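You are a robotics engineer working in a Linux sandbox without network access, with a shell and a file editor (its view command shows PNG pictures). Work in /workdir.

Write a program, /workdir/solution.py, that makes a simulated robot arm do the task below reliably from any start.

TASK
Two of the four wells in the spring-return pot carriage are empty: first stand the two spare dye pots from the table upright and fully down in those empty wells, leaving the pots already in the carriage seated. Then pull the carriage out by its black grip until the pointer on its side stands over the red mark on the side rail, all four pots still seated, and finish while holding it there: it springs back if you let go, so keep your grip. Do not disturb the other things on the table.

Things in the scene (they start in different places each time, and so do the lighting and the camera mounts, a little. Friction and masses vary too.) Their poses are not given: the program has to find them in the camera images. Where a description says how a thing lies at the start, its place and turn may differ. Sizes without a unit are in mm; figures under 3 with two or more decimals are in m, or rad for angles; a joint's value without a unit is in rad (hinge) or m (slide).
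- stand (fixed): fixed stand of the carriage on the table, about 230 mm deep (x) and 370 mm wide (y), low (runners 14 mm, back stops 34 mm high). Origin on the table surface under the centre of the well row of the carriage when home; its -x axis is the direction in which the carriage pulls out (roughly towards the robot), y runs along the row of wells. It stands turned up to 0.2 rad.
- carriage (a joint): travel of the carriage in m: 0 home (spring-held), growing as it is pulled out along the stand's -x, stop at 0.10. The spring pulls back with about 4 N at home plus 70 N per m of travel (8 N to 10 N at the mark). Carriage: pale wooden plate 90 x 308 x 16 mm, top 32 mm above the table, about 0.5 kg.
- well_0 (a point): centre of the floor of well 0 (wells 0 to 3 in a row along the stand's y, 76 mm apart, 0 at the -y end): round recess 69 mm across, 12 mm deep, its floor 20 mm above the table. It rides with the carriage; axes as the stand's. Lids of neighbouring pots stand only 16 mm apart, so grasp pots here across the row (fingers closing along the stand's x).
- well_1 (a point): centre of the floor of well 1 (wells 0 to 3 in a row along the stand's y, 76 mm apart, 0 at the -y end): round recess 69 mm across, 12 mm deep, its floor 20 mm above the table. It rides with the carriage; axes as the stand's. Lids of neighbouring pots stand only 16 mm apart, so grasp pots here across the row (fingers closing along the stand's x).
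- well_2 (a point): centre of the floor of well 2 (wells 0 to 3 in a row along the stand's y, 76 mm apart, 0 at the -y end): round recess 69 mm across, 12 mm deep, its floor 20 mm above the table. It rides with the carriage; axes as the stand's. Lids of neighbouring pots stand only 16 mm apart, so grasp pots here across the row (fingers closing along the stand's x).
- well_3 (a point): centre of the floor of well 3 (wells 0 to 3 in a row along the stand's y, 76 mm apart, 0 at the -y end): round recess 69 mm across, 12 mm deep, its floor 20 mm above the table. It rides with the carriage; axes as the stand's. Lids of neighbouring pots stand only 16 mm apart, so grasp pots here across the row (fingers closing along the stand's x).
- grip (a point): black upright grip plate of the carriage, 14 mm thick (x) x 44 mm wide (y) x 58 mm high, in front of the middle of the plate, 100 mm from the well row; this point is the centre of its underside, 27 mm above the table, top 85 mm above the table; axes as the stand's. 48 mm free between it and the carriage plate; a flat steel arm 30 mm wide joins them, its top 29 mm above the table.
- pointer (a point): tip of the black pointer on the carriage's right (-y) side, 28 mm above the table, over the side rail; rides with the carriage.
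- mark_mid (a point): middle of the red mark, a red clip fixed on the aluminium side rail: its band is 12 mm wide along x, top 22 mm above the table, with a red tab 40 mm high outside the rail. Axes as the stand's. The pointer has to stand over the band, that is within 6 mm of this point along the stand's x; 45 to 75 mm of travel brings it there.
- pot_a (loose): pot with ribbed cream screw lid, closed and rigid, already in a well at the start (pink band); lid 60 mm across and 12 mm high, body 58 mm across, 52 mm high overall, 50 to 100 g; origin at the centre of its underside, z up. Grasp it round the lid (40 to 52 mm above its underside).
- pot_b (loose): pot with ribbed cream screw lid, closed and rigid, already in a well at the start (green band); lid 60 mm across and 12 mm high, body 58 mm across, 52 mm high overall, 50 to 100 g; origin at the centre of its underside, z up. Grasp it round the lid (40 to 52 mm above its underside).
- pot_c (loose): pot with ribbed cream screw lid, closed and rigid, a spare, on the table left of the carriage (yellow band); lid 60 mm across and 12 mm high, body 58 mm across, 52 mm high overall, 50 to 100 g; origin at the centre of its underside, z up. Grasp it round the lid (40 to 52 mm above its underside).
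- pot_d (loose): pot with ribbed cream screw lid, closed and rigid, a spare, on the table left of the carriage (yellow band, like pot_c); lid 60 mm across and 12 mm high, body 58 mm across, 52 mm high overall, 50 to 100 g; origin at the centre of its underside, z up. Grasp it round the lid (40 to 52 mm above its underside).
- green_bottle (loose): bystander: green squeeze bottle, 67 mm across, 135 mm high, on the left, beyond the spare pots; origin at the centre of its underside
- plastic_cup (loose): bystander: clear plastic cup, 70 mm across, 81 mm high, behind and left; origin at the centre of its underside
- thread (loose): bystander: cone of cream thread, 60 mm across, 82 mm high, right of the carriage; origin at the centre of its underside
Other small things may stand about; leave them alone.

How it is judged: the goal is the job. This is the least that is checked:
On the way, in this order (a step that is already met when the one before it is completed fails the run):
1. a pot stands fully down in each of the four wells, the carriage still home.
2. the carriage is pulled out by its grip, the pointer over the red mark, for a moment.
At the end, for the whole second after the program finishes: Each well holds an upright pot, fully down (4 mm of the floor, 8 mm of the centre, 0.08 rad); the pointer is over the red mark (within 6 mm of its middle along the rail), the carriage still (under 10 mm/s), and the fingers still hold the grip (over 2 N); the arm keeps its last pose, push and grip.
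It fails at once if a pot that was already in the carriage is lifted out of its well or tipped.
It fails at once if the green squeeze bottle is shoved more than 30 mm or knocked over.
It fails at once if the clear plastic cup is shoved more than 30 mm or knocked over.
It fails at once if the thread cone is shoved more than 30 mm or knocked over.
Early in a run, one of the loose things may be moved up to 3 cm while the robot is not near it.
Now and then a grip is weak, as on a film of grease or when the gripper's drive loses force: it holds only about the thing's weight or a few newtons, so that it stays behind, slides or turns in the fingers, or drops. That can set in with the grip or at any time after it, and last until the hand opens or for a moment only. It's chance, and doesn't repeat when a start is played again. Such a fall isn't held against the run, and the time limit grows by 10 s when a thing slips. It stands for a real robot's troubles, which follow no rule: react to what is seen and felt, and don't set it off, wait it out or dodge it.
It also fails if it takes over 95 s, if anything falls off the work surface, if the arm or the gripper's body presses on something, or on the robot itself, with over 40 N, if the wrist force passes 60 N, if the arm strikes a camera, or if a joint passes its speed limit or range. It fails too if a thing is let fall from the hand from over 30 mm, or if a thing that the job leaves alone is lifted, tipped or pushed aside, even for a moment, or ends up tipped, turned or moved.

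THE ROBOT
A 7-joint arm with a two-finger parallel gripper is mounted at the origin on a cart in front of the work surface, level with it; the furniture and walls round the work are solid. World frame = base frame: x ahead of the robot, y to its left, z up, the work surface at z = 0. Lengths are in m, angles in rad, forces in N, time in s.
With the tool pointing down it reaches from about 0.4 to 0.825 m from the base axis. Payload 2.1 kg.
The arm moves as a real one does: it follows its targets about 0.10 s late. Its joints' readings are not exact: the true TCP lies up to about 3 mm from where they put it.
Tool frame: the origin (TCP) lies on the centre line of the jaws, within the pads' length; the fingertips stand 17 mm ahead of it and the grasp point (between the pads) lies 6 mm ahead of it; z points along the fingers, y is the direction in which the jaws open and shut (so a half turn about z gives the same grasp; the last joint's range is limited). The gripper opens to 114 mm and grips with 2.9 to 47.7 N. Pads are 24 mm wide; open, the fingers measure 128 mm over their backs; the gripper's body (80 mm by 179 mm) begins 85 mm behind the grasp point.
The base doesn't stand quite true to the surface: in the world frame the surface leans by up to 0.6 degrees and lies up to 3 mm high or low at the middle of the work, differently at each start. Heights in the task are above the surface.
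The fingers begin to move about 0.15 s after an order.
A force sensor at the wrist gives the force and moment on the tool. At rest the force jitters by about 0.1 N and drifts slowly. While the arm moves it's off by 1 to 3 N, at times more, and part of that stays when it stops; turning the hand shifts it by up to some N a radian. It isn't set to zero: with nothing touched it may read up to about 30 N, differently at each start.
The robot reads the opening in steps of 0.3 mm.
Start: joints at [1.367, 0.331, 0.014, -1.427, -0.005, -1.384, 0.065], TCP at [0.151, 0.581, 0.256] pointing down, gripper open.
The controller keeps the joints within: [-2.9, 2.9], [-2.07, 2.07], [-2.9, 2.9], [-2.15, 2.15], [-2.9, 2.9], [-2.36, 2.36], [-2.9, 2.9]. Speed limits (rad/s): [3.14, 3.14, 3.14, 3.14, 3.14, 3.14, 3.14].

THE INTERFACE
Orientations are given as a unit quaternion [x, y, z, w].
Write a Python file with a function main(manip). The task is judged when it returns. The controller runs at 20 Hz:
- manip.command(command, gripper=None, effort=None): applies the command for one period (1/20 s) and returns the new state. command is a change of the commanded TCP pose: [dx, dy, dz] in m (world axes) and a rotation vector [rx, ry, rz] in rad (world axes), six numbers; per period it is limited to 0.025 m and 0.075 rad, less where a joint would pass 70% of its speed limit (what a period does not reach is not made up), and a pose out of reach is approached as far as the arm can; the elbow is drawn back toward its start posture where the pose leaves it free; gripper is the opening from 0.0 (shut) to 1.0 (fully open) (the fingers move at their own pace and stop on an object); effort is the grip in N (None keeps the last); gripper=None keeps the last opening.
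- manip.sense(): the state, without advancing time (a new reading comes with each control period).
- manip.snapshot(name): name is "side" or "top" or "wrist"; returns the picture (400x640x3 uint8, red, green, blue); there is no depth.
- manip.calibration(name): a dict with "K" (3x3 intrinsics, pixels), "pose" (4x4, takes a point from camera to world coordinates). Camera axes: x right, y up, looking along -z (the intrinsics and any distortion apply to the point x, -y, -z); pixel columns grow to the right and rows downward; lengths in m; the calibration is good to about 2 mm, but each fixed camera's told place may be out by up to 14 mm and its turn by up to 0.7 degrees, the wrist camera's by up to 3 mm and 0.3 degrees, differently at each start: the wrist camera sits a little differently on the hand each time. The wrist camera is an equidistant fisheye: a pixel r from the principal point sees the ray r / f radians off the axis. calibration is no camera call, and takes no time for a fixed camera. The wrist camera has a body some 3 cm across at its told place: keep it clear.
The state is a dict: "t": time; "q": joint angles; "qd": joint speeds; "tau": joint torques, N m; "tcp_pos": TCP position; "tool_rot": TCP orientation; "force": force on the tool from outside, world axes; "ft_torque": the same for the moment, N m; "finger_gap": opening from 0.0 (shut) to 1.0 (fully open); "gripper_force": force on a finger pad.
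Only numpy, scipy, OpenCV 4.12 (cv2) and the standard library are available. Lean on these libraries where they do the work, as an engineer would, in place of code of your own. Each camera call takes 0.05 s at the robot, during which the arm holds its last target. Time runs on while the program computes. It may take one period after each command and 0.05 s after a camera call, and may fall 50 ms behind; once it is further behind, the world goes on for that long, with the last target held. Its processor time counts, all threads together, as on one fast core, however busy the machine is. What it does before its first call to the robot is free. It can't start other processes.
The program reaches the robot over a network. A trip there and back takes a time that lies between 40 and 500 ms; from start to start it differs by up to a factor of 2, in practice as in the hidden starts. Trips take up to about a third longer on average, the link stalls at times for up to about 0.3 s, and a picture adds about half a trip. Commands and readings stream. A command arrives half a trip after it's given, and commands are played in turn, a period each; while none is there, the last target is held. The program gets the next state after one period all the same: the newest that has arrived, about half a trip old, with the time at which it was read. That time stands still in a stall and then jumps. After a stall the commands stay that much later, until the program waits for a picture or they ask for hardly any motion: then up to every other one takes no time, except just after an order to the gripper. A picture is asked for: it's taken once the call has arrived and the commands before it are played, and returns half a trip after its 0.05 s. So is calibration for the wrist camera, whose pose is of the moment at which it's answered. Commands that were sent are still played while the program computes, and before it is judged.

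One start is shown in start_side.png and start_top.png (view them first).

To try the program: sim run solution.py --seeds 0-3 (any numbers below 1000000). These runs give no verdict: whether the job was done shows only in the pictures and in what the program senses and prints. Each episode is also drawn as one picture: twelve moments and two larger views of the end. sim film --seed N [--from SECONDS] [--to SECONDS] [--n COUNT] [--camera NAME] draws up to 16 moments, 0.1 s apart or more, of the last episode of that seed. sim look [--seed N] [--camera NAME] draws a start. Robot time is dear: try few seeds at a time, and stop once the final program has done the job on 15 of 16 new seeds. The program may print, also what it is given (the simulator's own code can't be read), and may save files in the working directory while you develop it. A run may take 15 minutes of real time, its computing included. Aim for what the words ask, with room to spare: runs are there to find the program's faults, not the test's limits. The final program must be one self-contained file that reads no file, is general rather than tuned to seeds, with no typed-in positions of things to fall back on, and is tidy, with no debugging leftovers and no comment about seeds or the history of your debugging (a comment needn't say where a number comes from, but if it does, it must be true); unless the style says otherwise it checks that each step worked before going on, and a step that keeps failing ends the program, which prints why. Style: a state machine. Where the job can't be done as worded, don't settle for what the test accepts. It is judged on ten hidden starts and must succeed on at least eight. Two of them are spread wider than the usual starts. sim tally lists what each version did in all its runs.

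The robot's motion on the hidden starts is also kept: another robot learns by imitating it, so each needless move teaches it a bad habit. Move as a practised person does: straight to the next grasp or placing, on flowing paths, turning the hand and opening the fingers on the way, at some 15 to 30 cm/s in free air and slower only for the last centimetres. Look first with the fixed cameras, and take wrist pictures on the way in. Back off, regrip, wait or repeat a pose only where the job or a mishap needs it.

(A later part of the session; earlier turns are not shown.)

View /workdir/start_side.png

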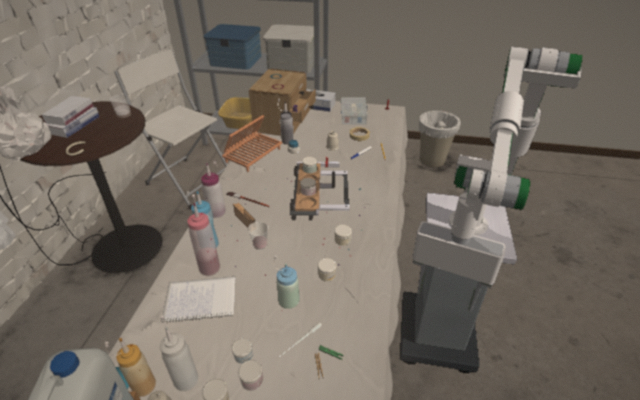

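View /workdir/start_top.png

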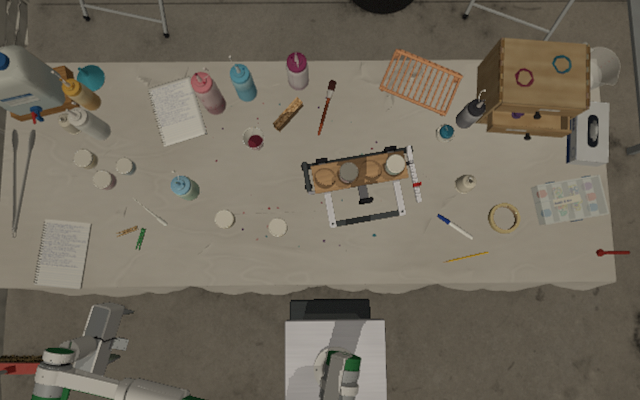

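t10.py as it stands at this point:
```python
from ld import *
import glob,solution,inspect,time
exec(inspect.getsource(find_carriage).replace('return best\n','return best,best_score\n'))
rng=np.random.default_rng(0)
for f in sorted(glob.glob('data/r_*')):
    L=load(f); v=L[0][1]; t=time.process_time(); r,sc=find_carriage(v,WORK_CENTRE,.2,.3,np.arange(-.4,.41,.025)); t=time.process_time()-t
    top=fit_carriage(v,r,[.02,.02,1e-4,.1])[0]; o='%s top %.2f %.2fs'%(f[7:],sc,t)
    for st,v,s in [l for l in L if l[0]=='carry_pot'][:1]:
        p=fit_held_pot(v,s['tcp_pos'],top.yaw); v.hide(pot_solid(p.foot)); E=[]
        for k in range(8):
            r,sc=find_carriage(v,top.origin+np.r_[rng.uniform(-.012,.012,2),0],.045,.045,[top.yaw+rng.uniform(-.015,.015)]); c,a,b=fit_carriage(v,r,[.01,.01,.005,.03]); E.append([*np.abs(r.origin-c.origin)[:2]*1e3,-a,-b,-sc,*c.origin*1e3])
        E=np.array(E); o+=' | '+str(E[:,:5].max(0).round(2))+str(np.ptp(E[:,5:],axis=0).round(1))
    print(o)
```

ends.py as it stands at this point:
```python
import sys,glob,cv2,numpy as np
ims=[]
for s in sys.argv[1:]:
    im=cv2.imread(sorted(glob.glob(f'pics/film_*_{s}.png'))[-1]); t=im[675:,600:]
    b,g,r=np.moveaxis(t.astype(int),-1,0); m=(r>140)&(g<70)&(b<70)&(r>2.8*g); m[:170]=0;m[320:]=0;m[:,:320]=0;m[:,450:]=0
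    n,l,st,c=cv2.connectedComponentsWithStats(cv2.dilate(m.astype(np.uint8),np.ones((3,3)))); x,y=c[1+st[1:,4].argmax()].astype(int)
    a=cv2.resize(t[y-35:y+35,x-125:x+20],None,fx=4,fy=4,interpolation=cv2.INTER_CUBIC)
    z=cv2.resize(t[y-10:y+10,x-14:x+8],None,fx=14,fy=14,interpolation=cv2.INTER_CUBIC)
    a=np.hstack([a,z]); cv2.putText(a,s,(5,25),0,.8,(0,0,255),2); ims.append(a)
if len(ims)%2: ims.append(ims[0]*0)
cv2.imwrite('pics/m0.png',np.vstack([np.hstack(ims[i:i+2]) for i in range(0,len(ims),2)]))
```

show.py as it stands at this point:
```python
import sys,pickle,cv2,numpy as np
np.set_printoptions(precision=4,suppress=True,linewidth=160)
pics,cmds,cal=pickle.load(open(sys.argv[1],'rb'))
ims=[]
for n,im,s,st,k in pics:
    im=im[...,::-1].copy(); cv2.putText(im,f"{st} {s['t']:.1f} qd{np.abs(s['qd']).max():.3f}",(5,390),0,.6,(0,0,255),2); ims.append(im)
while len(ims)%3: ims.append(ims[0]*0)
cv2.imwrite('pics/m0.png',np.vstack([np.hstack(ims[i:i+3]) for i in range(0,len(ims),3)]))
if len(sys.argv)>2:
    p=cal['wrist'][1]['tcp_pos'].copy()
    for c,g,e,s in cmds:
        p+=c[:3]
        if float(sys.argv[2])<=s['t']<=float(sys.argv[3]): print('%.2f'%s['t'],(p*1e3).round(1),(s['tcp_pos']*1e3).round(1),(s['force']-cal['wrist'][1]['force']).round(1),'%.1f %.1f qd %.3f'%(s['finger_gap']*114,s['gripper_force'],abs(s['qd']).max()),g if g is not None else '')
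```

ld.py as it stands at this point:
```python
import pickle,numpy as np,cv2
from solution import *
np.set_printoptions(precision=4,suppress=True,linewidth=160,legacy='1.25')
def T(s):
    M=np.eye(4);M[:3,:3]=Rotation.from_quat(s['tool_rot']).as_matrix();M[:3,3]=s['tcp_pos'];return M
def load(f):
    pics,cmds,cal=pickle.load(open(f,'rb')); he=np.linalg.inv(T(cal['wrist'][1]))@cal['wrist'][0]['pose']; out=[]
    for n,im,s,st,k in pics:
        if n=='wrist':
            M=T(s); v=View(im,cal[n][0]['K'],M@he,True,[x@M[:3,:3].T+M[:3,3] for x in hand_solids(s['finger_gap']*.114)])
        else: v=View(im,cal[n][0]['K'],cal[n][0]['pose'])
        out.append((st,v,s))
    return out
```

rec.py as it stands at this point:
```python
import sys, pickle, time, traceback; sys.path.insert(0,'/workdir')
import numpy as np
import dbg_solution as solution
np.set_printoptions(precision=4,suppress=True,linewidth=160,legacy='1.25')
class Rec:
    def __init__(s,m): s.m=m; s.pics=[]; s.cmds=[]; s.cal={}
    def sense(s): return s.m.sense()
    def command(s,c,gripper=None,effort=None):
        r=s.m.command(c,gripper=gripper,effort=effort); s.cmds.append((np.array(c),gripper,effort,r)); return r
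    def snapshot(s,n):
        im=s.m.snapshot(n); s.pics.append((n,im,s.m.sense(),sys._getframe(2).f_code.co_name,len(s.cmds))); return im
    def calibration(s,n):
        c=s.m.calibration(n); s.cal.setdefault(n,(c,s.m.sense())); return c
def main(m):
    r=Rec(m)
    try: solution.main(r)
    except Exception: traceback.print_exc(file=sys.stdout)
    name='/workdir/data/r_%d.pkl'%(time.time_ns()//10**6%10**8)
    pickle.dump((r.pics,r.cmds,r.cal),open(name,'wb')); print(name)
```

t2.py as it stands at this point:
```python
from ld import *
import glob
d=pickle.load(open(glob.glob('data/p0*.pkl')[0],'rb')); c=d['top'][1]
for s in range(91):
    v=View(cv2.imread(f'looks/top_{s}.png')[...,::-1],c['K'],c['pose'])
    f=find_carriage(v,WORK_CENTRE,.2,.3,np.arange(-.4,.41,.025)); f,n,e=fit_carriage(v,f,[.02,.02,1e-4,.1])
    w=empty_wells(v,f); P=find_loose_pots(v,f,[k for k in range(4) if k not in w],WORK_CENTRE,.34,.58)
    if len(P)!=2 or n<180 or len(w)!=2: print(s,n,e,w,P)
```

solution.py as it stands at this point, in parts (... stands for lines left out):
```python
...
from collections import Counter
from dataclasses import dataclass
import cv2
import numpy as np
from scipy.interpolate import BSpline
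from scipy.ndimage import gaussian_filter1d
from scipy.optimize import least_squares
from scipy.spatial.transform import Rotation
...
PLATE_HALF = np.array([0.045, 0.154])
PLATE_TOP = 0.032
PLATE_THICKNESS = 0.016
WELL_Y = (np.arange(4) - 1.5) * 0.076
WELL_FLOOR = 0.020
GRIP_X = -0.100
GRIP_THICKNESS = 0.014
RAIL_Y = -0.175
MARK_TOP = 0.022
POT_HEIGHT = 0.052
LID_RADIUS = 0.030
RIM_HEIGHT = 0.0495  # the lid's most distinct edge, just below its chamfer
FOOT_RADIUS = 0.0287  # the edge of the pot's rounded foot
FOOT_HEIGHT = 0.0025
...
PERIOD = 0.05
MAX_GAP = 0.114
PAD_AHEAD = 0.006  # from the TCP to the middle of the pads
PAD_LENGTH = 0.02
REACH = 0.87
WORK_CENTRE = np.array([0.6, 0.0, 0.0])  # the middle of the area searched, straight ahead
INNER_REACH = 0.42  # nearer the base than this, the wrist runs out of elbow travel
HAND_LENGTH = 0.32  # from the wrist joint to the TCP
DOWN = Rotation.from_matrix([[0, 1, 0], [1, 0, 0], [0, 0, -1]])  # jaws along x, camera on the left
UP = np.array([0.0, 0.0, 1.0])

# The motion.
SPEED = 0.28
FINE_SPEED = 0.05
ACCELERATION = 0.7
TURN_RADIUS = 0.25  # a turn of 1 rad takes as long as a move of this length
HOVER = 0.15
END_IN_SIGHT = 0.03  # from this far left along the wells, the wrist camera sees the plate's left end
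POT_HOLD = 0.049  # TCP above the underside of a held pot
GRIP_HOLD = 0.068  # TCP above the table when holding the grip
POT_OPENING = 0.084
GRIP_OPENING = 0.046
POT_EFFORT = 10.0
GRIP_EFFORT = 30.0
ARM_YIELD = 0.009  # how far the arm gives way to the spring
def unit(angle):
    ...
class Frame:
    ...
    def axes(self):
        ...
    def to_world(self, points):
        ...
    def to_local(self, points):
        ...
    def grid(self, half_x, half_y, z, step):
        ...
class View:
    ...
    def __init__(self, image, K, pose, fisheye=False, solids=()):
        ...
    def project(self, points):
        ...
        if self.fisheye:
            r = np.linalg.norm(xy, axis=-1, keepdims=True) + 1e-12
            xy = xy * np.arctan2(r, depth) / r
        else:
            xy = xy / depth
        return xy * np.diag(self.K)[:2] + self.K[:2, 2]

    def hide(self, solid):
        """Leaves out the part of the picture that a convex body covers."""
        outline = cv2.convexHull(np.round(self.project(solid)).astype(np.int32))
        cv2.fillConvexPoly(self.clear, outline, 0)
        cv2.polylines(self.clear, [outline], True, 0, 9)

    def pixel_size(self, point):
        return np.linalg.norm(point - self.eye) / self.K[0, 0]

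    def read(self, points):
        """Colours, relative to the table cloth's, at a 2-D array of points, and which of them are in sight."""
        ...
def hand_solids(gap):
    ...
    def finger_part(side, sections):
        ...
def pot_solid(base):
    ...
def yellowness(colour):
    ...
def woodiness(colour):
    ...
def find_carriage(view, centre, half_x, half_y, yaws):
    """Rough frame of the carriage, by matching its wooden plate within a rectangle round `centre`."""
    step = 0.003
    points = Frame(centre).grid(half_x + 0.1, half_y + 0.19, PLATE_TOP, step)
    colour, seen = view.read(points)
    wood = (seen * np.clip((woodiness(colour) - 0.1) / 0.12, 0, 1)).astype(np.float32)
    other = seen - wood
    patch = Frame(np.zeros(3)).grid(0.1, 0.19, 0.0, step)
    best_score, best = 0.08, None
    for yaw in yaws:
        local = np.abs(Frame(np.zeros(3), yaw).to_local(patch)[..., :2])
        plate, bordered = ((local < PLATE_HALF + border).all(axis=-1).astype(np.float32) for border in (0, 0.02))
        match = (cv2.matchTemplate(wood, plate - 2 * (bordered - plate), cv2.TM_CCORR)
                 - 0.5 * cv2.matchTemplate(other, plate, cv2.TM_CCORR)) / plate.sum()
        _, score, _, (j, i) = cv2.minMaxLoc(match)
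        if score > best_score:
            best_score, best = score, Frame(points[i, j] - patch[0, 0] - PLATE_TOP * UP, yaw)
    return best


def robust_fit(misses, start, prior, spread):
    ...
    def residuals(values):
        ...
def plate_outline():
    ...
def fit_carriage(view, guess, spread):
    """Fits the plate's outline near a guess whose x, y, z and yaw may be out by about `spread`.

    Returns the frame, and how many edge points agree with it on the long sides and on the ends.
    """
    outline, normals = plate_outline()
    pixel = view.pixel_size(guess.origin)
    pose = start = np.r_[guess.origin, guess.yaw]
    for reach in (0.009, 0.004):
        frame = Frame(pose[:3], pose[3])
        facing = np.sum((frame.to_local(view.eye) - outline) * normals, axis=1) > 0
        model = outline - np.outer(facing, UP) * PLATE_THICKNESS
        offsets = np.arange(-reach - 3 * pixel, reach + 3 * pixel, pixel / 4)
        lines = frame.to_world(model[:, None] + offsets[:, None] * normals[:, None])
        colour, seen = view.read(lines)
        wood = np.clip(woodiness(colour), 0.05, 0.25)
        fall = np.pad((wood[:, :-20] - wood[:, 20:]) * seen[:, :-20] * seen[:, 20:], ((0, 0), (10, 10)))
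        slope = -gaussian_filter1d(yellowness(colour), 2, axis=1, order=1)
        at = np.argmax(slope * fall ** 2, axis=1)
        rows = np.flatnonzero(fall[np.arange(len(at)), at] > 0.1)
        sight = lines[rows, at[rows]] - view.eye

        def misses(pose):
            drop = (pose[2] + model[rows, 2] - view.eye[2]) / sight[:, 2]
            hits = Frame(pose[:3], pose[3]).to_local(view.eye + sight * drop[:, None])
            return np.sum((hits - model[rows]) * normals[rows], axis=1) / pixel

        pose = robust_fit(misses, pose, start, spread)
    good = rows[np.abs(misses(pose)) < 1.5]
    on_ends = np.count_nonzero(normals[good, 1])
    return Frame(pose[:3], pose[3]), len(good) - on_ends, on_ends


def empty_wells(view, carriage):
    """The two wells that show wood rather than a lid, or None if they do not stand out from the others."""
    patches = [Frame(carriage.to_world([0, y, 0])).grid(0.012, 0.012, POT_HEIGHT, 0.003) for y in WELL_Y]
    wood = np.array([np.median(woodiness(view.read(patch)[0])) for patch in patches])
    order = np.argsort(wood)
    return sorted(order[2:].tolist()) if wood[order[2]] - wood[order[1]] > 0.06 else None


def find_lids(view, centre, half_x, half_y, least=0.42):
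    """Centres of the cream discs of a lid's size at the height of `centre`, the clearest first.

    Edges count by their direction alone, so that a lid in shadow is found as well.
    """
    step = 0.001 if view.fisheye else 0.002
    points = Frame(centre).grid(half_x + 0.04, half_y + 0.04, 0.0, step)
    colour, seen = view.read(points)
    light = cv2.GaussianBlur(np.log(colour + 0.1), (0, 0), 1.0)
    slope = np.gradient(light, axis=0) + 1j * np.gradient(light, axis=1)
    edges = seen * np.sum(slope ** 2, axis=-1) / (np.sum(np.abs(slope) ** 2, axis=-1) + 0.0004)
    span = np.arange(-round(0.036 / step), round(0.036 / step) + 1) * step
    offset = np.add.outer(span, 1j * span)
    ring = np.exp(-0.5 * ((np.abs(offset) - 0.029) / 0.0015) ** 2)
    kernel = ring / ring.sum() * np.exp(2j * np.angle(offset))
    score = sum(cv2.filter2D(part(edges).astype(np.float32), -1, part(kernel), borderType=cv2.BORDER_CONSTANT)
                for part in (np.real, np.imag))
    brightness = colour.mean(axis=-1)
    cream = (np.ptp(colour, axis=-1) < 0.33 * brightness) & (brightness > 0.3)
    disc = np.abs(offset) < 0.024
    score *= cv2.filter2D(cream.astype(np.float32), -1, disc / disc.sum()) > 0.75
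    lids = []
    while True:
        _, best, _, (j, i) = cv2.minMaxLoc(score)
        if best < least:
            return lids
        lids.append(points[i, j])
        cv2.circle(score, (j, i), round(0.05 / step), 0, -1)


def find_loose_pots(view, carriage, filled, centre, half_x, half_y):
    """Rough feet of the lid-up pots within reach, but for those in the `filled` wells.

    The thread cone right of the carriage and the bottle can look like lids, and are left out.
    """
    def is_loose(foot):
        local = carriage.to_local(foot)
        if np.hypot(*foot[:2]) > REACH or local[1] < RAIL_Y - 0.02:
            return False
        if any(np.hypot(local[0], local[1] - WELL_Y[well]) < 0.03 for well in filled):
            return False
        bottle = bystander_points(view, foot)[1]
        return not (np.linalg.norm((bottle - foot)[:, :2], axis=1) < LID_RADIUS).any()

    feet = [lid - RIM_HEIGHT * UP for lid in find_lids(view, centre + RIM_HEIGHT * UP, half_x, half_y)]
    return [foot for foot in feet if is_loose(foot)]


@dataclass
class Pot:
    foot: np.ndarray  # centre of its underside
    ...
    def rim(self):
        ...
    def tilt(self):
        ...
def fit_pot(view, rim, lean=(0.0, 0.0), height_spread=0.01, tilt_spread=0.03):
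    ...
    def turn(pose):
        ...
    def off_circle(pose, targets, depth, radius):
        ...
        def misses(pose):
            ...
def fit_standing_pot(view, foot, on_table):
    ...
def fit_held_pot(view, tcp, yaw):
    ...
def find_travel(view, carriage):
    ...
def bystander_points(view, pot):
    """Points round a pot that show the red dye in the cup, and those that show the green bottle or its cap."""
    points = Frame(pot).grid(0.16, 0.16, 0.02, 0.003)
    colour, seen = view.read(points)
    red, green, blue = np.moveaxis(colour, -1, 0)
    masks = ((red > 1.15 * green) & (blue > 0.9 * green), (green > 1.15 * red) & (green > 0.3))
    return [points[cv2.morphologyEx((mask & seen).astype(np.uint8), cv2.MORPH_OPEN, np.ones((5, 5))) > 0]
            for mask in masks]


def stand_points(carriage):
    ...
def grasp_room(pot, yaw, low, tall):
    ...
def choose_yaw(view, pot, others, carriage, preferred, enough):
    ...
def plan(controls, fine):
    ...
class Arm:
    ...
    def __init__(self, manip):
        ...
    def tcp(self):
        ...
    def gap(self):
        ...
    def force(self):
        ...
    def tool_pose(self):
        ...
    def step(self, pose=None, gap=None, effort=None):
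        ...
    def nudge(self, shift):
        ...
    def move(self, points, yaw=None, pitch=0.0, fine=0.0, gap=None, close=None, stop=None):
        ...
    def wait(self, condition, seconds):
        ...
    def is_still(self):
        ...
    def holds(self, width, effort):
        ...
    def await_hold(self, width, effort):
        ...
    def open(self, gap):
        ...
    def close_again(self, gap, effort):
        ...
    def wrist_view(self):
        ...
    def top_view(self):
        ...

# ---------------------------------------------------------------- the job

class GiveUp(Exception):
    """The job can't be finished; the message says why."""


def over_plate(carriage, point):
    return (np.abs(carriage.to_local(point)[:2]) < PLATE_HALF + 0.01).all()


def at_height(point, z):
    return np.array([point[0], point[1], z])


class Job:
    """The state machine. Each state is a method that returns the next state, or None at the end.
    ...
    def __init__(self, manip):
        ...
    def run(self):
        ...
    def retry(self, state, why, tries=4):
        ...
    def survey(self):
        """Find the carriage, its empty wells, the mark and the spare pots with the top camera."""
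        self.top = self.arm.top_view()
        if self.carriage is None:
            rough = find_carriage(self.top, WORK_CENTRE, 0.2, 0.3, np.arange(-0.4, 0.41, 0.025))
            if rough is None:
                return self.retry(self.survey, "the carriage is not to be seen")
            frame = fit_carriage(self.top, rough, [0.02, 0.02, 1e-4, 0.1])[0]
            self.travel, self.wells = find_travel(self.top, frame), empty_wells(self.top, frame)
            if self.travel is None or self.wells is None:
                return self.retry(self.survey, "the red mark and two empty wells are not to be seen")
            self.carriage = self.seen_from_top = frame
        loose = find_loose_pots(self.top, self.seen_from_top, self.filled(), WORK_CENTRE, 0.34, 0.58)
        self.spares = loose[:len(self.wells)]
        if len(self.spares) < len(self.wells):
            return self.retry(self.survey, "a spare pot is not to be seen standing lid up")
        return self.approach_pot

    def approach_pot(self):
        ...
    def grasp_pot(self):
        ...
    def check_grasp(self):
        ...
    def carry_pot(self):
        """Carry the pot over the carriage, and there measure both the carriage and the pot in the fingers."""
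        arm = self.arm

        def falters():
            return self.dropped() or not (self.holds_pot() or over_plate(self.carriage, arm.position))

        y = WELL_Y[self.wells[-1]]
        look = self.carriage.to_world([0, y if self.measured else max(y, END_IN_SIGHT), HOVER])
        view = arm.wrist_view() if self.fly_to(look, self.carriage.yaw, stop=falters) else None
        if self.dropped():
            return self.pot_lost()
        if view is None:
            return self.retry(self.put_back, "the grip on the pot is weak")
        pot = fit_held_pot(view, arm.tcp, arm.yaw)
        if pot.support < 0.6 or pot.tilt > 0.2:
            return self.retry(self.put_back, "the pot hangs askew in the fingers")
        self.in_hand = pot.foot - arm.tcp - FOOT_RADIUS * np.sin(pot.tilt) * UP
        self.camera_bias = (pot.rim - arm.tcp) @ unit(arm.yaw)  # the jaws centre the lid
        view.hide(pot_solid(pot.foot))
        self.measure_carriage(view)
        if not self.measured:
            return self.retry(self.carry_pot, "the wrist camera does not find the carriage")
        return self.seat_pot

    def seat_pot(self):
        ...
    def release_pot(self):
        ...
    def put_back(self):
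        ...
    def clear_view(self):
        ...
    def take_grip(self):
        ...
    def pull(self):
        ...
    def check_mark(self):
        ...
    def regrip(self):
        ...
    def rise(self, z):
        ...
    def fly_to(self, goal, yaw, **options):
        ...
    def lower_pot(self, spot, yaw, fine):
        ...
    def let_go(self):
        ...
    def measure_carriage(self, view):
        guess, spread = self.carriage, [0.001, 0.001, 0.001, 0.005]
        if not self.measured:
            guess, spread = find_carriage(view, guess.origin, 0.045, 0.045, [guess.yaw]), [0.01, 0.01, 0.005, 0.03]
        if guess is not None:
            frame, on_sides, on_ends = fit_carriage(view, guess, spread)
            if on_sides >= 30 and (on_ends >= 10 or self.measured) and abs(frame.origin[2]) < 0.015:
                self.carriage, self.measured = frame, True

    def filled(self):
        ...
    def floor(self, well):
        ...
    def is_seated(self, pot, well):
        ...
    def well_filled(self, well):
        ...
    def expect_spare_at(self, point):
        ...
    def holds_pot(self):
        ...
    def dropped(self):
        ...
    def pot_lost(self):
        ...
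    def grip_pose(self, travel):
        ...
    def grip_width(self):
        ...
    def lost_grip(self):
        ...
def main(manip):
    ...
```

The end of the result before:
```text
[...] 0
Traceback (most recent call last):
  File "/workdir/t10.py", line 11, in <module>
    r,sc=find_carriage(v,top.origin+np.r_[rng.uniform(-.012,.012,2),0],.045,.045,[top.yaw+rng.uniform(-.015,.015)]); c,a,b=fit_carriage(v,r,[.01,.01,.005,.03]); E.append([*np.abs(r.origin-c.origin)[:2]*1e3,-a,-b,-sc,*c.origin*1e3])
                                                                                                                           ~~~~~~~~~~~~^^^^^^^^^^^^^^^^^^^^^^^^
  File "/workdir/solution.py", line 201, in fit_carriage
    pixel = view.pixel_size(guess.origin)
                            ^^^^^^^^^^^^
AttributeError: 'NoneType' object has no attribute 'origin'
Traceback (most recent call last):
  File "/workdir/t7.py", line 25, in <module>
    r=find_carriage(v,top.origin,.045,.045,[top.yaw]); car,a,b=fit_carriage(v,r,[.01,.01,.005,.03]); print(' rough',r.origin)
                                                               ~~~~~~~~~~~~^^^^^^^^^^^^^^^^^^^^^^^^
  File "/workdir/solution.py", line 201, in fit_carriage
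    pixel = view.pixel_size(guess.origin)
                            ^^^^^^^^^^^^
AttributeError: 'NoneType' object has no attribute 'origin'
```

```bash
cd /workdir; python3 - <<'E'
s=open('solution.py').read()
def sub(a,b):
    global s
    assert s.count(a)==1,a
    s=s.replace(a,b)
sub("best_score, best = 0.08, None","best_score, best = -np.inf, None")
sub("""        match = (cv2.matchTemplate(wood, plate - 2 * (bordered - plate), cv2.TM_CCORR)
                 - 0.5 * cv2.matchTemplate(other, plate, cv2.TM_CCORR)) / plate.sum()
""","""        match = (cv2.matchTemplate(wood, plate - 2 * (bordered - plate), cv2.TM_CCORR)
                 - 0.5 * cv2.matchTemplate(other, plate, cv2.TM_CCORR))
""")
sub("    cream = (np.ptp(colour, axis=-1) < 0.33 * brightness)","    most_tint = 0.33 if view.fisheye else 0.26  # the hand's own shadow tints a lid\n    cream = (np.ptp(colour, axis=-1) < most_tint * brightness)")
sub("""            if rough is None:
                return self.retry(self.survey, "the carriage is not to be seen")
            frame = fit_carriage(self.top, rough, [0.02, 0.02, 1e-4, 0.1])[0]
""","""            frame, on_sides, on_ends = fit_carriage(self.top, rough, [0.02, 0.02, 1e-4, 0.1])
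            if on_sides < 100 or on_ends < 15:
                return self.retry(self.survey, "the carriage is not to be seen")
""")
sub("""        if guess is not None:
            frame, on_sides, on_ends = fit_carriage(view, guess, spread)
            if on_sides >= 30 and (on_ends >= 10 or self.measured) and abs(frame.origin[2]) < 0.015:
                self.carriage, self.measured = frame, True
""","""        frame, on_sides, on_ends = fit_carriage(view, guess, spread)
        if on_sides >= 30 and (on_ends >= 10 or self.measured) and abs(frame.origin[2]) < 0.015:
            self.carriage, self.measured = frame, True
""")
open('solution.py','w').write(s)
E
python3 t10.py; python3 t2.py; python3 t7.py | grep -c "NO LID"
```

```text
20710039.pkl top 1679.90 0.08s | [   3.25    5.16 -101.    -28.   -579.75][0.  0.  0.1]
20847036.pkl top 1699.86 0.08s
20847113.pkl top 1853.88 0.08s | [   1.48    2.97  -83.    -28.   -132.31][0.  0.  0.1]
20855024.pkl top 1719.52 0.08s | [   2.86    3.59 -105.    -28.   -457.74][0.  0.  0.1]
20855331.pkl top 1828.22 0.08s | [   2.64    5.77  -93.    -28.   -556.48][0.  0.  0.1]
21118967.pkl top 1699.86 0.08s | [   3.33    5.13  -54.    -28.   -350.07][0.1 0.  0.1]
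21119701.pkl top 1766.77 0.08s | [   1.52    5.23  -60.    -28.   -428.85][0.  0.  0.2]
21119708.pkl top 1853.88 0.08s | [   2.88    9.45  -82.    -28.   -121.58][0.1 0.  0.1]
21124554.pkl top 1799.75 0.08s | [  1.75   3.15 -83.   -28.   -84.68][0.  0.  0.1]
21130825.pkl top 1775.32 0.08s | [   1.96    4.25  -48.    -27.   -664.98][0.1 0.1 0.3]
21137761.pkl top 1826.51 0.08s | [   2.28    3.23 -106.    -28.   -841.86][0.  0.  0.1]
21312852.pkl top 1775.32 0.08s | [   2.61    4.12  -49.    -28.   -657.48][0.1 0.  0.3]
21315070.pkl top 1826.51 0.08s | [   1.84    2.84 -107.    -28.   -820.7 ][0.  0.  0.2]
21316537.pkl top 1831.48 0.08s | [   2.76    4.29 -101.    -28.   -579.47][0.  0.1 0.1]
21319877.pkl top 1749.10 0.08s | [   1.54    4.95 -111.    -28.   -440.68][0.  0.  0.1]
21331889.pkl top 1711.80 0.08s | [   1.36    5.5   -39.    -26.   -368.78][0.1 0.1 0.3]
21334388.pkl top 1879.84 0.08s | [   2.8     8.83  -75.    -28.   -112.77][0.  0.  0.1]
21431298.pkl top 1711.80 0.08s | [   2.91    5.76  -46.    -28.   -430.6 ][0.1 0.  0.3]
21464929.pkl top 1749.10 0.08s | [   2.17   12.29 -130.      0.   -636.38][ 5.2 29.1  0.2]
21498806.pkl top 1879.84 0.08s | [   1.95    8.47  -73.    -28.   -164.41][0.1 0.  0.2]
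21700118.pkl top 1831.48 0.08s | [   1.7     2.93 -102.    -28.   -608.08][0.  0.  0.1]
21757432.pkl top 1749.10 0.08s
22027600.pkl top 1731.48 0.08s | [   1.8     2.69 -112.    -28.   -499.4 ][0.  0.  0.2]
52 200 56 [2, 3] [array([0.486, 0.294, 0.   ]), array([0.658, 0.23 , 0.   ]), array([0.436, 0.018, 0.   ])]
58 200 56 [1, 3] [array([0.402, 0.374, 0.   ]), array([0.706, 0.22 , 0.   ]), array([0.448, 0.18 , 0.   ])]
0
```

```bash
cd /workdir; python3 - <<'E'
s=open('solution.py').read()
def sub(a,b):
    global s
    assert s.count(a)==1,a
    s=s.replace(a,b)
sub("END_IN_SIGHT = 0.03  # from this far left along the wells, the wrist camera sees the plate's left end","END_IN_SIGHT = (0.03, 0.09)  # from this stretch of the row the plate's left end is seen past a held pot")
sub("max(y, END_IN_SIGHT)","np.clip(y, *END_IN_SIGHT)")
sub("for reach in (0.009, 0.004):","for reach in (0.013, 0.004):")
open('solution.py','w').write(s)
E
python3 t10.py | cut -c1-12,30-; python3 t2.py; python3 t7.py data/r_213*.pkl | grep held | cut -c50-150; awk 'length>120' solution.py; grep -c DBG solution.py
F='^ +[0-9.]+ s  |printed|drawn'; sim run solution.py --seeds 3000-3005 > r1.txt; grep -Ev "$F" r1.txt | cut -c1-150
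```

```text
20710039.pkls | [   3.24    4.47 -101.    -28.   -581.33][0.  0.  0.1]
20847036.pkls
20847113.pkls | [   1.51    2.97  -83.    -28.   -132.63][0.  0.  0.1]
20855024.pkls | [   2.86    3.62 -105.    -28.   -457.29][0.  0.  0.1]
20855331.pkls | [   2.64    5.78  -93.    -28.   -556.2 ][0.1 0.  0.1]
21118967.pkls | [   3.29    5.1   -54.    -28.   -348.58][0.1 0.1 0.3]
21119701.pkls | [   1.5     5.22  -60.    -28.   -428.74][0.  0.  0.2]
21119708.pkls | [   2.88    9.45  -82.    -28.   -121.45][0.1 0.  0.2]
21124554.pkls | [  1.74   3.19 -83.   -28.   -84.29][0.  0.  0.1]
21130825.pkls | [   1.95    4.18  -48.    -27.   -665.06][0.1 0.1 0.3]
21137761.pkls | [   2.29    3.24 -106.    -28.   -841.79][0.  0.  0.1]
21312852.pkls | [   2.62    4.02  -49.    -28.   -658.66][0.1 0.1 0.4]
21315070.pkls | [   1.83    2.84 -107.    -28.   -820.97][0.  0.  0.2]
21316537.pkls | [   2.75    4.26 -101.    -28.   -578.7 ][0.  0.  0.2]
21319877.pkls | [   1.54    4.97 -111.    -28.   -442.28][0.  0.  0.1]
21331889.pkls | [   1.34    5.52  -39.    -26.   -370.98][0.1 0.  0.3]
21334388.pkls | [   2.81    8.82  -74.    -28.   -114.96][0.  0.  0.1]
21431298.pkls | [   2.89    5.71  -46.    -28.   -429.72][0.1 0.1 0.3]
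21464929.pkls | [   2.18   12.16 -131.      0.   -636.54][ 5.2 29.1  0.2]
21498806.pkls | [   1.97   11.45  -73.    -28.   -166.03][0.1 0.  0.1]
21700118.pkls | [   2.63    2.92 -102.    -28.   -607.41][0.  0.1 0.1]
21757432.pkls
22027600.pkls | [   1.82    2.69 -112.    -28.   -499.3 ][0.  0.  0.1]
52 200 56 [2, 3] [array([0.486, 0.294, 0.   ]), array([0.658, 0.23 , 0.   ]), array([0.436, 0.018, 0.   ])]
58 200 56 [1, 3] [array([0.402, 0.374, 0.   ]), array([0.706, 0.22 , 0.   ]), array([0.448, 0.18 , 0.   ])]
46] 0.77 Frame(origin=array([ 0.5402,  0.1315, -0.0004]), yaw=-0.10290544981943384) 49 28  0.328s
] 0.76 Frame(origin=array([ 0.5384,  0.1313, -0.0008]), yaw=-0.10565307041625856) 130 1  0.313s
97] 0.86 Frame(origin=array([ 0.5313, -0.0359, -0.0002]), yaw=0.04341046684972931) 107 28  0.044s
74] 0.87 Frame(origin=array([ 0.5303, -0.036 , -0.0003]), yaw=0.04224282375425495) 126 0  0.037s
12] 0.96 Frame(origin=array([ 0.5489, -0.0322,  0.0004]), yaw=0.051223129874736824) 102 28  0.042s
22] 0.96 Frame(origin=array([ 0.5473, -0.0323,  0.0004]), yaw=0.049786847441574404) 127 0  0.037s
76] 0.88 Frame(origin=array([0.5785, 0.0189, 0.0012]), yaw=-0.1743059775037627) 111 28  0.045s
73] 0.93 Frame(origin=array([0.5781, 0.019 , 0.0011]), yaw=-0.17559808313016673) 129 0  0.040s
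4 ] 0.90 Frame(origin=array([ 0.5693, -0.0196, -0.0025]), yaw=-0.07088338838255415) 39 26  0.043s
9 ] 0.80 Frame(origin=array([ 0.5678, -0.0193, -0.0027]), yaw=-0.06817737825987352) 127 0  0.041s
63] 0.87 Frame(origin=array([ 0.5495,  0.0306, -0.0009]), yaw=0.153998872556484) 76 28  0.040s
8 ] 0.97 Frame(origin=array([ 0.5484,  0.0305, -0.0009]), yaw=0.15295819553619536) 128 0  0.037s
0
seed 3000: ran (24.37 s, 0.34 s of it while the program computed)
  peaks (forces smoothed over 0.04 s; joint_speed as a share of its limit): {'wrist_N': 9.83, 'joint_speed': 0.23}
             the pointer is 0.3 mm from the middle of the mark
    Done: four pots seated, and the carriage held with its pointer over the mark.
seed 3001: ran (24.97 s, 0.33 s of it while the program computed)
  peaks (forces smoothed over 0.04 s; joint_speed as a share of its limit): {'wrist_N': 12.21, 'joint_speed': 0.25}
             the pointer is not at rest over the mark
             the pointer is not at rest over the mark
             the pointer is 1.0 mm from the middle of the mark
    Done: four pots seated, and the carriage held with its pointer over the mark.
seed 3002: ran (22.69 s, 0.24 s of it while the program computed)
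  peaks (forces smoothed over 0.04 s; joint_speed as a share of its limit): {'wrist_N': 14.2, 'joint_speed': 0.39}
             the pointer is 2.1 mm from the middle of the mark
    Done: four pots seated, and the carriage held with its pointer over the mark.
seed 3003: ran (23.32 s, 0.33 s of it while the program computed)
  peaks (forces smoothed over 0.04 s; joint_speed as a share of its limit): {'wrist_N': 12.71, 'joint_speed': 0.27}
             the pointer is not at rest over the mark
             the pointer is 1.7 mm from the middle of the mark
    Done: four pots seated, and the carriage held with its pointer over the mark.
seed 3004: ran (22.17 s, 0.28 s of it while the program computed)
  peaks (forces smoothed over 0.04 s; joint_speed as a share of its limit): {'wrist_N': 10.38, 'joint_speed': 0.3}
             the pointer is 2.1 mm from the middle of the mark
    Done: four pots seated, and the carriage held with its pointer over the mark.
seed 3005: ran (26.71 s, 0.57 s of it while the program computed)
  peaks (forces smoothed over 0.04 s; joint_speed as a share of its limit): {'wrist_N': 9.24, 'joint_speed': 0.25}
             the pointer is 2.3 mm from the middle of the mark
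    Done: four pots seated, and the carriage held with its pointer over the mark.
6 run
```

```bash
cd /workdir; F='^ +[0-9.]+ s  |printed|drawn'; sim run solution.py --seeds 3006-3010 > r2.txt; grep -Ev "$F" r2.txt | cut -c1-150; python3 ends.py $(seq 3000 3010)
```

View /workdir/pics/m0.png

```text
seed 3006: ran (24.32 s, 0.33 s of it while the program computed)
  peaks (forces smoothed over 0.04 s; joint_speed as a share of its limit): {'wrist_N': 10.56, 'joint_speed': 0.21}
             the pointer is 0.2 mm from the middle of the mark
    Done: four pots seated, and the carriage held with its pointer over the mark.
seed 3007: ran (30.95 s, 1.19 s of it while the program computed)
  peaks (forces smoothed over 0.04 s; joint_speed as a share of its limit): {'wrist_N': 14.02, 'joint_speed': 0.25}
             the spare pot is not standing where it was expected
             the spare pot is not standing where it was expected
             the spare pot is not standing where it was expected
             the spare pot is not standing where it was expected
    Stopped: the spare pot is not standing where it was expected, 4 times.
seed 3008: ran (22.64 s, 0.32 s of it while the program computed)
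  peaks (forces smoothed over 0.04 s; joint_speed as a share of its limit): {'wrist_N': 13.44, 'joint_speed': 0.26}
             the pointer is 2.8 mm from the middle of the mark
    Done: four pots seated, and the carriage held with its pointer over the mark.
seed 3009: ran (23.01 s, 0.32 s of it while the program computed)
  peaks (forces smoothed over 0.04 s; joint_speed as a share of its limit): {'wrist_N': 10.51, 'joint_speed': 0.22}
             the pointer is 2.8 mm from the middle of the mark
    Done: four pots seated, and the carriage held with its pointer over the mark.
seed 3010: ran (27.72 s, 0.63 s of it while the program computed)
  peaks (forces smoothed over 0.04 s; joint_speed as a share of its limit): {'wrist_N': 12.79, 'joint_speed': 0.26}
             the grip on the pot is weak
             the pointer is 1.2 mm from the middle of the mark
    Done: four pots seated, and the carriage held with its pointer over the mark.
5 run
```

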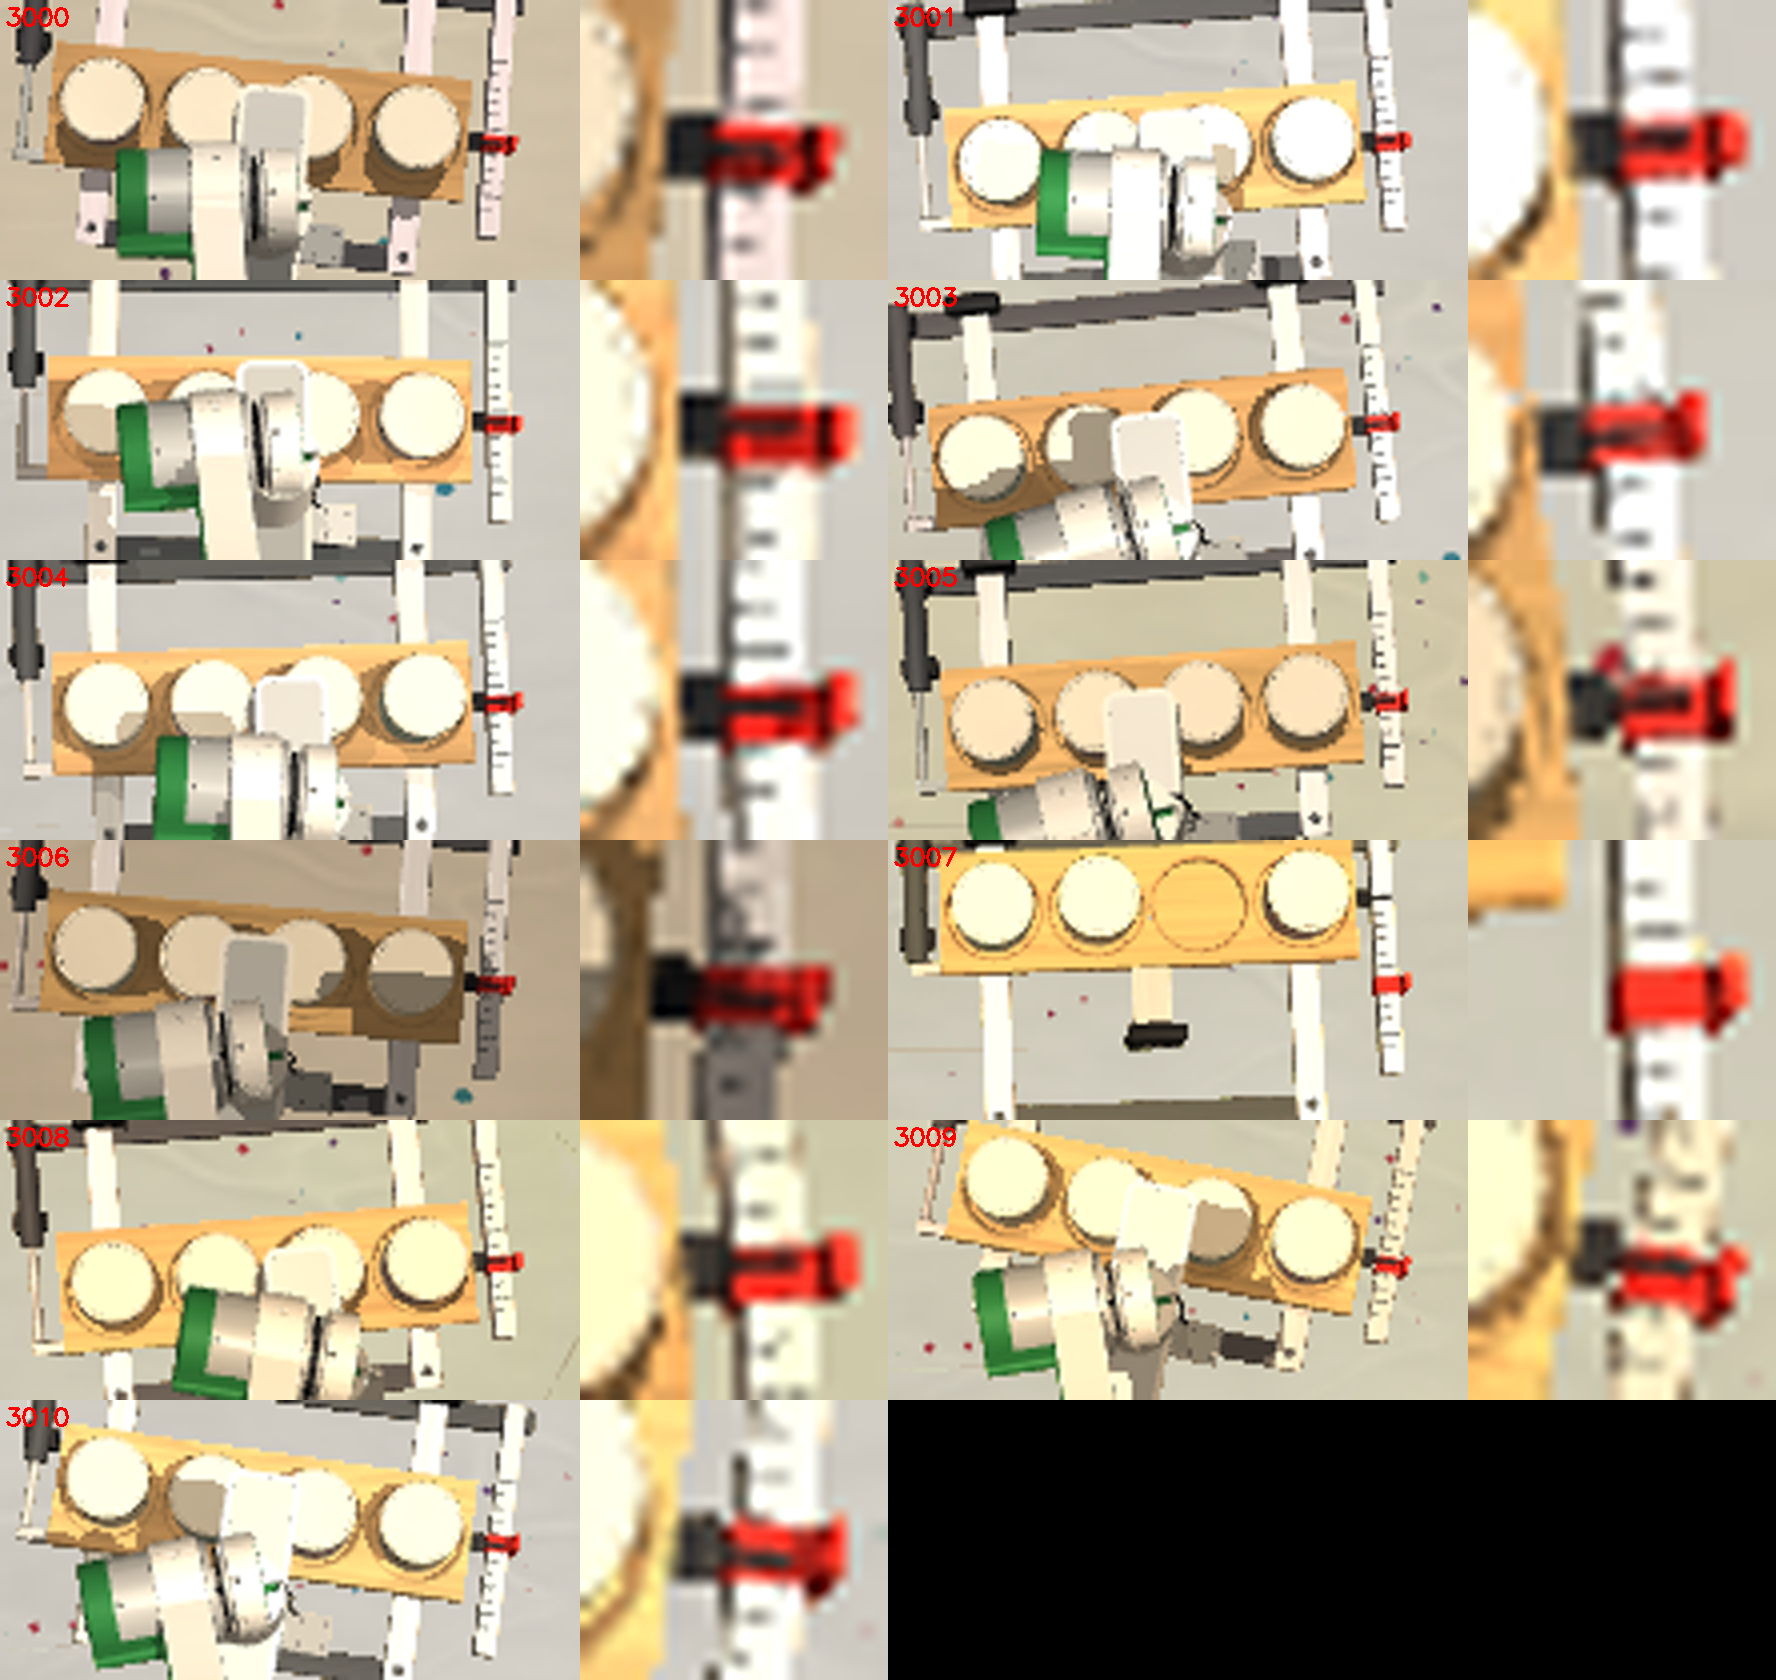

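```bash
cd /workdir; sed -i 's/^import dbg_solution as solution$/import solution/' rec.py; cat > rec1.py <<'E'
import sys; sys.path.insert(0,'/workdir')
import rec, solution
def stop(self): raise solution.GiveUp('recorded')
solution.Job.clear_view=stop
main=rec.main
E
sim run rec1.py --seeds 3007 > r3.txt; tail -8 r3.txt; python3 show.py $(grep -o 'data/r_.*pkl' r3.txt)
```

View /workdir/pics/m0.png

```text
      0.0 s  survey
      0.5 s  approach_pot
             the spare pot is not standing where it was expected
      3.2 s  stop
    Stopped: recorded.
    /workdir/data/r_22340902.pkl
seed 3007 drawn, picture: /workdir/pics/film_48_3007.png
1 run
```

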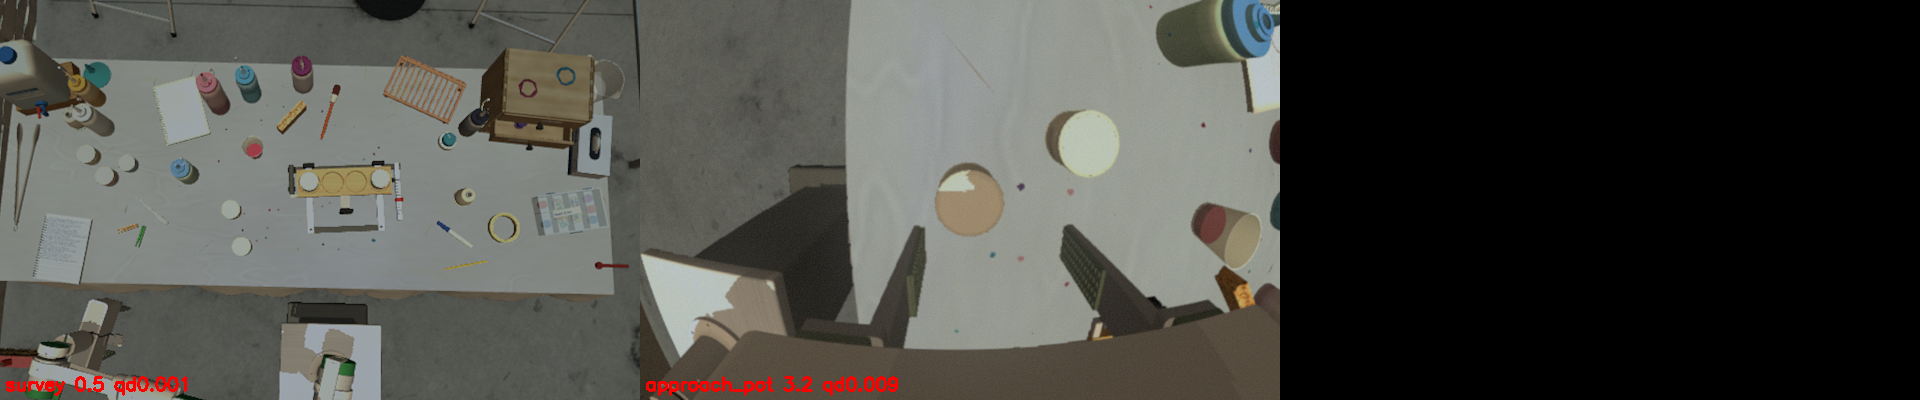

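```bash
cd /workdir; python3 - <<'E'
s=open('solution.py').read()
def sub(a,b):
    global s
    assert s.count(a)==1,a
    s=s.replace(a,b)
i=s.index('    brightness = colour.mean(axis=-1)\n    most_tint'); j=s.index('    lids = []')
s=s[:i]+s[j:]
sub('''Centres of the cream discs of a lid's size at the height of `centre`, the clearest first.

    Edges count by their direction alone, so that a lid in shadow is found as well.''','''Centres of the discs of a lid's size at the height of `centre`, the clearest first.

    Only the direction of the edges counts, as a lid in shadow can be dark and strongly tinted.''')
i=s.index('def find_loose_pots'); j=s.index('    feet = [lid - RIM')
s=s[:i]+'''def find_loose_pots(view, carriage, filled, centre, half_x, half_y):
    """Rough feet of the lid-up pots within reach, but for those in the `filled` wells.

    Other round things are left out: the thread cone right of the carriage, empty wells, the cup and the bottle.
    """
    def is_loose(foot):
        local = carriage.to_local(foot)
        if np.hypot(*foot[:2]) > REACH or local[1] < RAIL_Y - 0.02:
            return False
        face = view.read(Frame(foot).grid(0.018, 0.018, RIM_HEIGHT, 0.002))[0]
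        if over_plate(carriage, foot):
            return np.median(woodiness(face)) < 0.2 and all(abs(local[1] - WELL_Y[well]) > 0.03 for well in filled)
        red, green = face[..., 0], face[..., 1]
        return np.mean((red > 1.45 * green) | (green > 1.15 * red) | (green < 0.3)) < 0.1

'''+s[j:]
sub('''    return [points[cv2.morphologyEx((mask & seen).astype''','''    seen &= np.linalg.norm(view.project(points) - view.project(pot + POT_HEIGHT / 2 * UP), axis=-1) > (
        0.036 / view.pixel_size(pot + POT_HEIGHT * UP))
    return [points[cv2.morphologyEx((mask & seen).astype''')
sub('''    seen &= np.linalg.norm(view.project(points) - view.project(pot + POT_HEIGHT / 2 * UP), axis=-1) > (
        0.036 / view.pixel_size(pot + POT_HEIGHT * UP))
''','''    seen &= ~view.covers(pot_solid(pot), points)
''')
sub('''    def hide(self, solid):
        """Leaves out the part of the picture that a convex body covers."""
        outline = cv2.convexHull(np.round(self.project(solid)).astype(np.int32))
        cv2.fillConvexPoly(self.clear, outline, 0)
        cv2.polylines(self.clear, [outline], True, 0, 9)
''','''    def silhouette(self, solid):
        """Mask of the pixels that a convex body covers, with a margin."""
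        outline = cv2.convexHull(np.round(self.project(solid)).astype(np.int32))
        mask = cv2.fillConvexPoly(np.zeros_like(self.clear), outline, 1)
        return cv2.polylines(mask, [outline], True, 1, 9 if self.fisheye else 3)

    def hide(self, solid):
        self.clear[self.silhouette(solid) > 0] = 0

    def covers(self, solid, points):
        pixels = self.project(points).astype(np.float32)
        return cv2.remap(self.silhouette(solid), pixels, None, cv2.INTER_NEAREST) > 0
''')
a='''def over_plate(carriage, point):
    return (np.abs(carriage.to_local(point)[:2]) < PLATE_HALF + 0.01).all()


'''
sub(a,''); sub('def empty_wells',a+'def empty_wells')
open('solution.py','w').write(s)
E
cat > t11.py <<'E'
from ld import *
import glob,inspect,solution
exec(inspect.getsource(find_lids).replace('lids.append(points[i, j])','lids.append(points[i, j]); SC[tuple(points[i,j,:2])]=best')); SC={}; solution.find_lids=find_lids
d=pickle.load(open(glob.glob('data/p0*.pkl')[0],'rb')); c=d['top'][1]; A=[];B=[];Tn=[]
for s in range(91):
    v=View(cv2.imread(f'looks/top_{s}.png')[...,::-1],c['K'],c['pose'])
    f=fit_carriage(v,find_carriage(v,WORK_CENTRE,.2,.3,np.arange(-.4,.41,.025)),[.02,.02,1e-4,.1])[0]; w=empty_wells(v,f)
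    P=find_loose_pots(v,f,[k for k in range(4) if k not in w],WORK_CENTRE,.34,.58)
    if len(P)<2: print('FEW',s)
    A+=[(round(SC[tuple(p[:2])],2),s,p[:2]) for p in P[:2]]; B+=[(round(SC[tuple(p[:2])],2),s,p[:2]) for p in P[2:]]
    Tn.append((round(float(np.percentile(woodiness(v.image[335:390,290:380]/v.cloth),90)),2),s))
print(sorted(A,key=lambda a:a[0])[:5]); print(sorted(B,key=lambda a:-a[0])[:8]); print(sorted(Tn)[-8:],sorted(Tn)[:3])
v=load('data/r_22340902.pkl')[0][1]; print('3007',np.percentile(woodiness(v.image[335:390,290:380]/v.cloth),90))
for f in sorted(glob.glob('data/r_*')):
    L=load(f); v=L[0][1]; top=fit_carriage(v,find_carriage(v,WORK_CENTRE,.2,.3,np.arange(-.4,.41,.025)),[.02,.02,1e-4,.1])[0]; o=f[7:]
    for st,v,s in L:
        if st=='approach_pot':
            e=np.r_[s['tcp_pos'][:2],0]; P=[p for p in find_loose_pots(v,top,[],e,.12,.12) if not over_plate(top,p)]
            o+=' |'+' '.join('%.2f@%d'%(SC[tuple(p[:2])],1e3*np.linalg.norm(p-e)) for p in P)
            if P: o+=' s%.2f y%.1f'%(fit_standing_pot(v,P[0],True).support,choose_yaw(v,P[0],P[1:],top,top.yaw,.012)-top.yaw)
    print(o)
E
python3 t11.py
```

```text
[(0.53, 3, array([0.546, 0.26 ])), (0.56, 81, array([0.408, 0.438])), (0.6, 18, array([0.414, 0.362])), (0.6, 41, array([0.34, 0.31])), (0.61, 41, array([0.482, 0.312]))]
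[(0.46, 47, array([0.6  , 0.522])), (0.46, 58, array([0.448, 0.18 ])), (0.45, 25, array([0.618, 0.544])), (0.43, 73, array([0.578, 0.544]))]
[(0.11, 39), (0.12, 31), (0.12, 46), (0.14, 22), (0.14, 43), (0.15, 51), (0.16, 5), (0.18, 8)] [(-0.04, 11), (-0.04, 45), (-0.04, 76)]
3007 0.16382155
20710039.pkl |0.75@10 0.47@89 s0.96 y0.0 |0.65@21 s0.92 y0.0
20847036.pkl |0.65@17 s0.97 y0.0 |0.72@15 0.65@133 s0.99 y0.0 |0.70@14 0.67@133 s0.99 y0.0 |0.72@15 0.64@134 s0.98 y0.0
20847113.pkl |0.73@17 s0.99 y0.0
20855024.pkl |0.74@17 s0.93 y0.0 |0.73@0 s0.96 y0.0
20855331.pkl |0.69@11 s0.97 y0.0 |0.71@21 s0.97 y-0.1
21118967.pkl |0.74@15 0.43@159 s0.97 y0.0 |0.68@3 s0.98 y0.0
21119701.pkl |0.71@12 s0.99 y0.0 |0.73@27 s0.99 y0.0
21119708.pkl |0.73@17 s0.99 y0.0 |0.66@21 s0.96 y0.0
21124554.pkl |0.76@17 s0.98 y0.0 |0.73@17 s0.86 y0.0
21130825.pkl |0.68@17 s0.94 y0.0
21137761.pkl |0.78@22 0.77@143 s0.86 y0.0 |0.76@1 s0.93 y0.0
21312852.pkl |0.68@17 s0.97 y0.0 |0.75@2 s0.97 y0.0
21315070.pkl |0.78@22 0.77@143 s0.88 y0.0 |0.75@0 s0.96 y0.0
21316537.pkl |0.72@9 s0.95 y0.0 |0.70@26 s0.97 y0.0
21319877.pkl |0.76@34 0.45@165 s0.89 y0.0 |0.72@2 s0.97 y0.0
21331889.pkl |0.74@8 s0.85 y0.0 |0.73@21 s0.96 y0.0
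21334388.pkl |0.77@110 0.72@23 s1.00 y0.0 |0.72@2 s0.98 y0.0
21431298.pkl |0.74@8 s0.83 y0.0 |0.73@0 s0.88 y0.0 |0.75@21 0.59@45 s0.88 y-0.6 | |0.72@10 s0.83 y0.0 |
21464929.pkl |0.76@34 0.46@164 s0.88 y0.0 | |0.74@2 s0.93 y0.0
21498806.pkl |0.77@110 0.72@23 s1.00 y0.0 |0.77@123 0.72@2 s0.97 y0.0 | |0.70@2 s0.99 y0.0 |
21700118.pkl |0.71@9 s0.93 y0.0 |0.73@1 0.56@145 s0.96 y0.0 |0.70@26 s0.98 y0.0 |0.75@1 0.45@160 s0.95 y0.0
21757432.pkl |0.76@34 0.45@164 s0.87 y0.0 | | | | |
22027600.pkl |0.75@21 s0.97 y0.0 |0.74@23 s0.96 y0.0 |0.80@0 s0.99 y0.0
22340902.pkl |0.83@108 0.76@10 s1.00 y0.0
```

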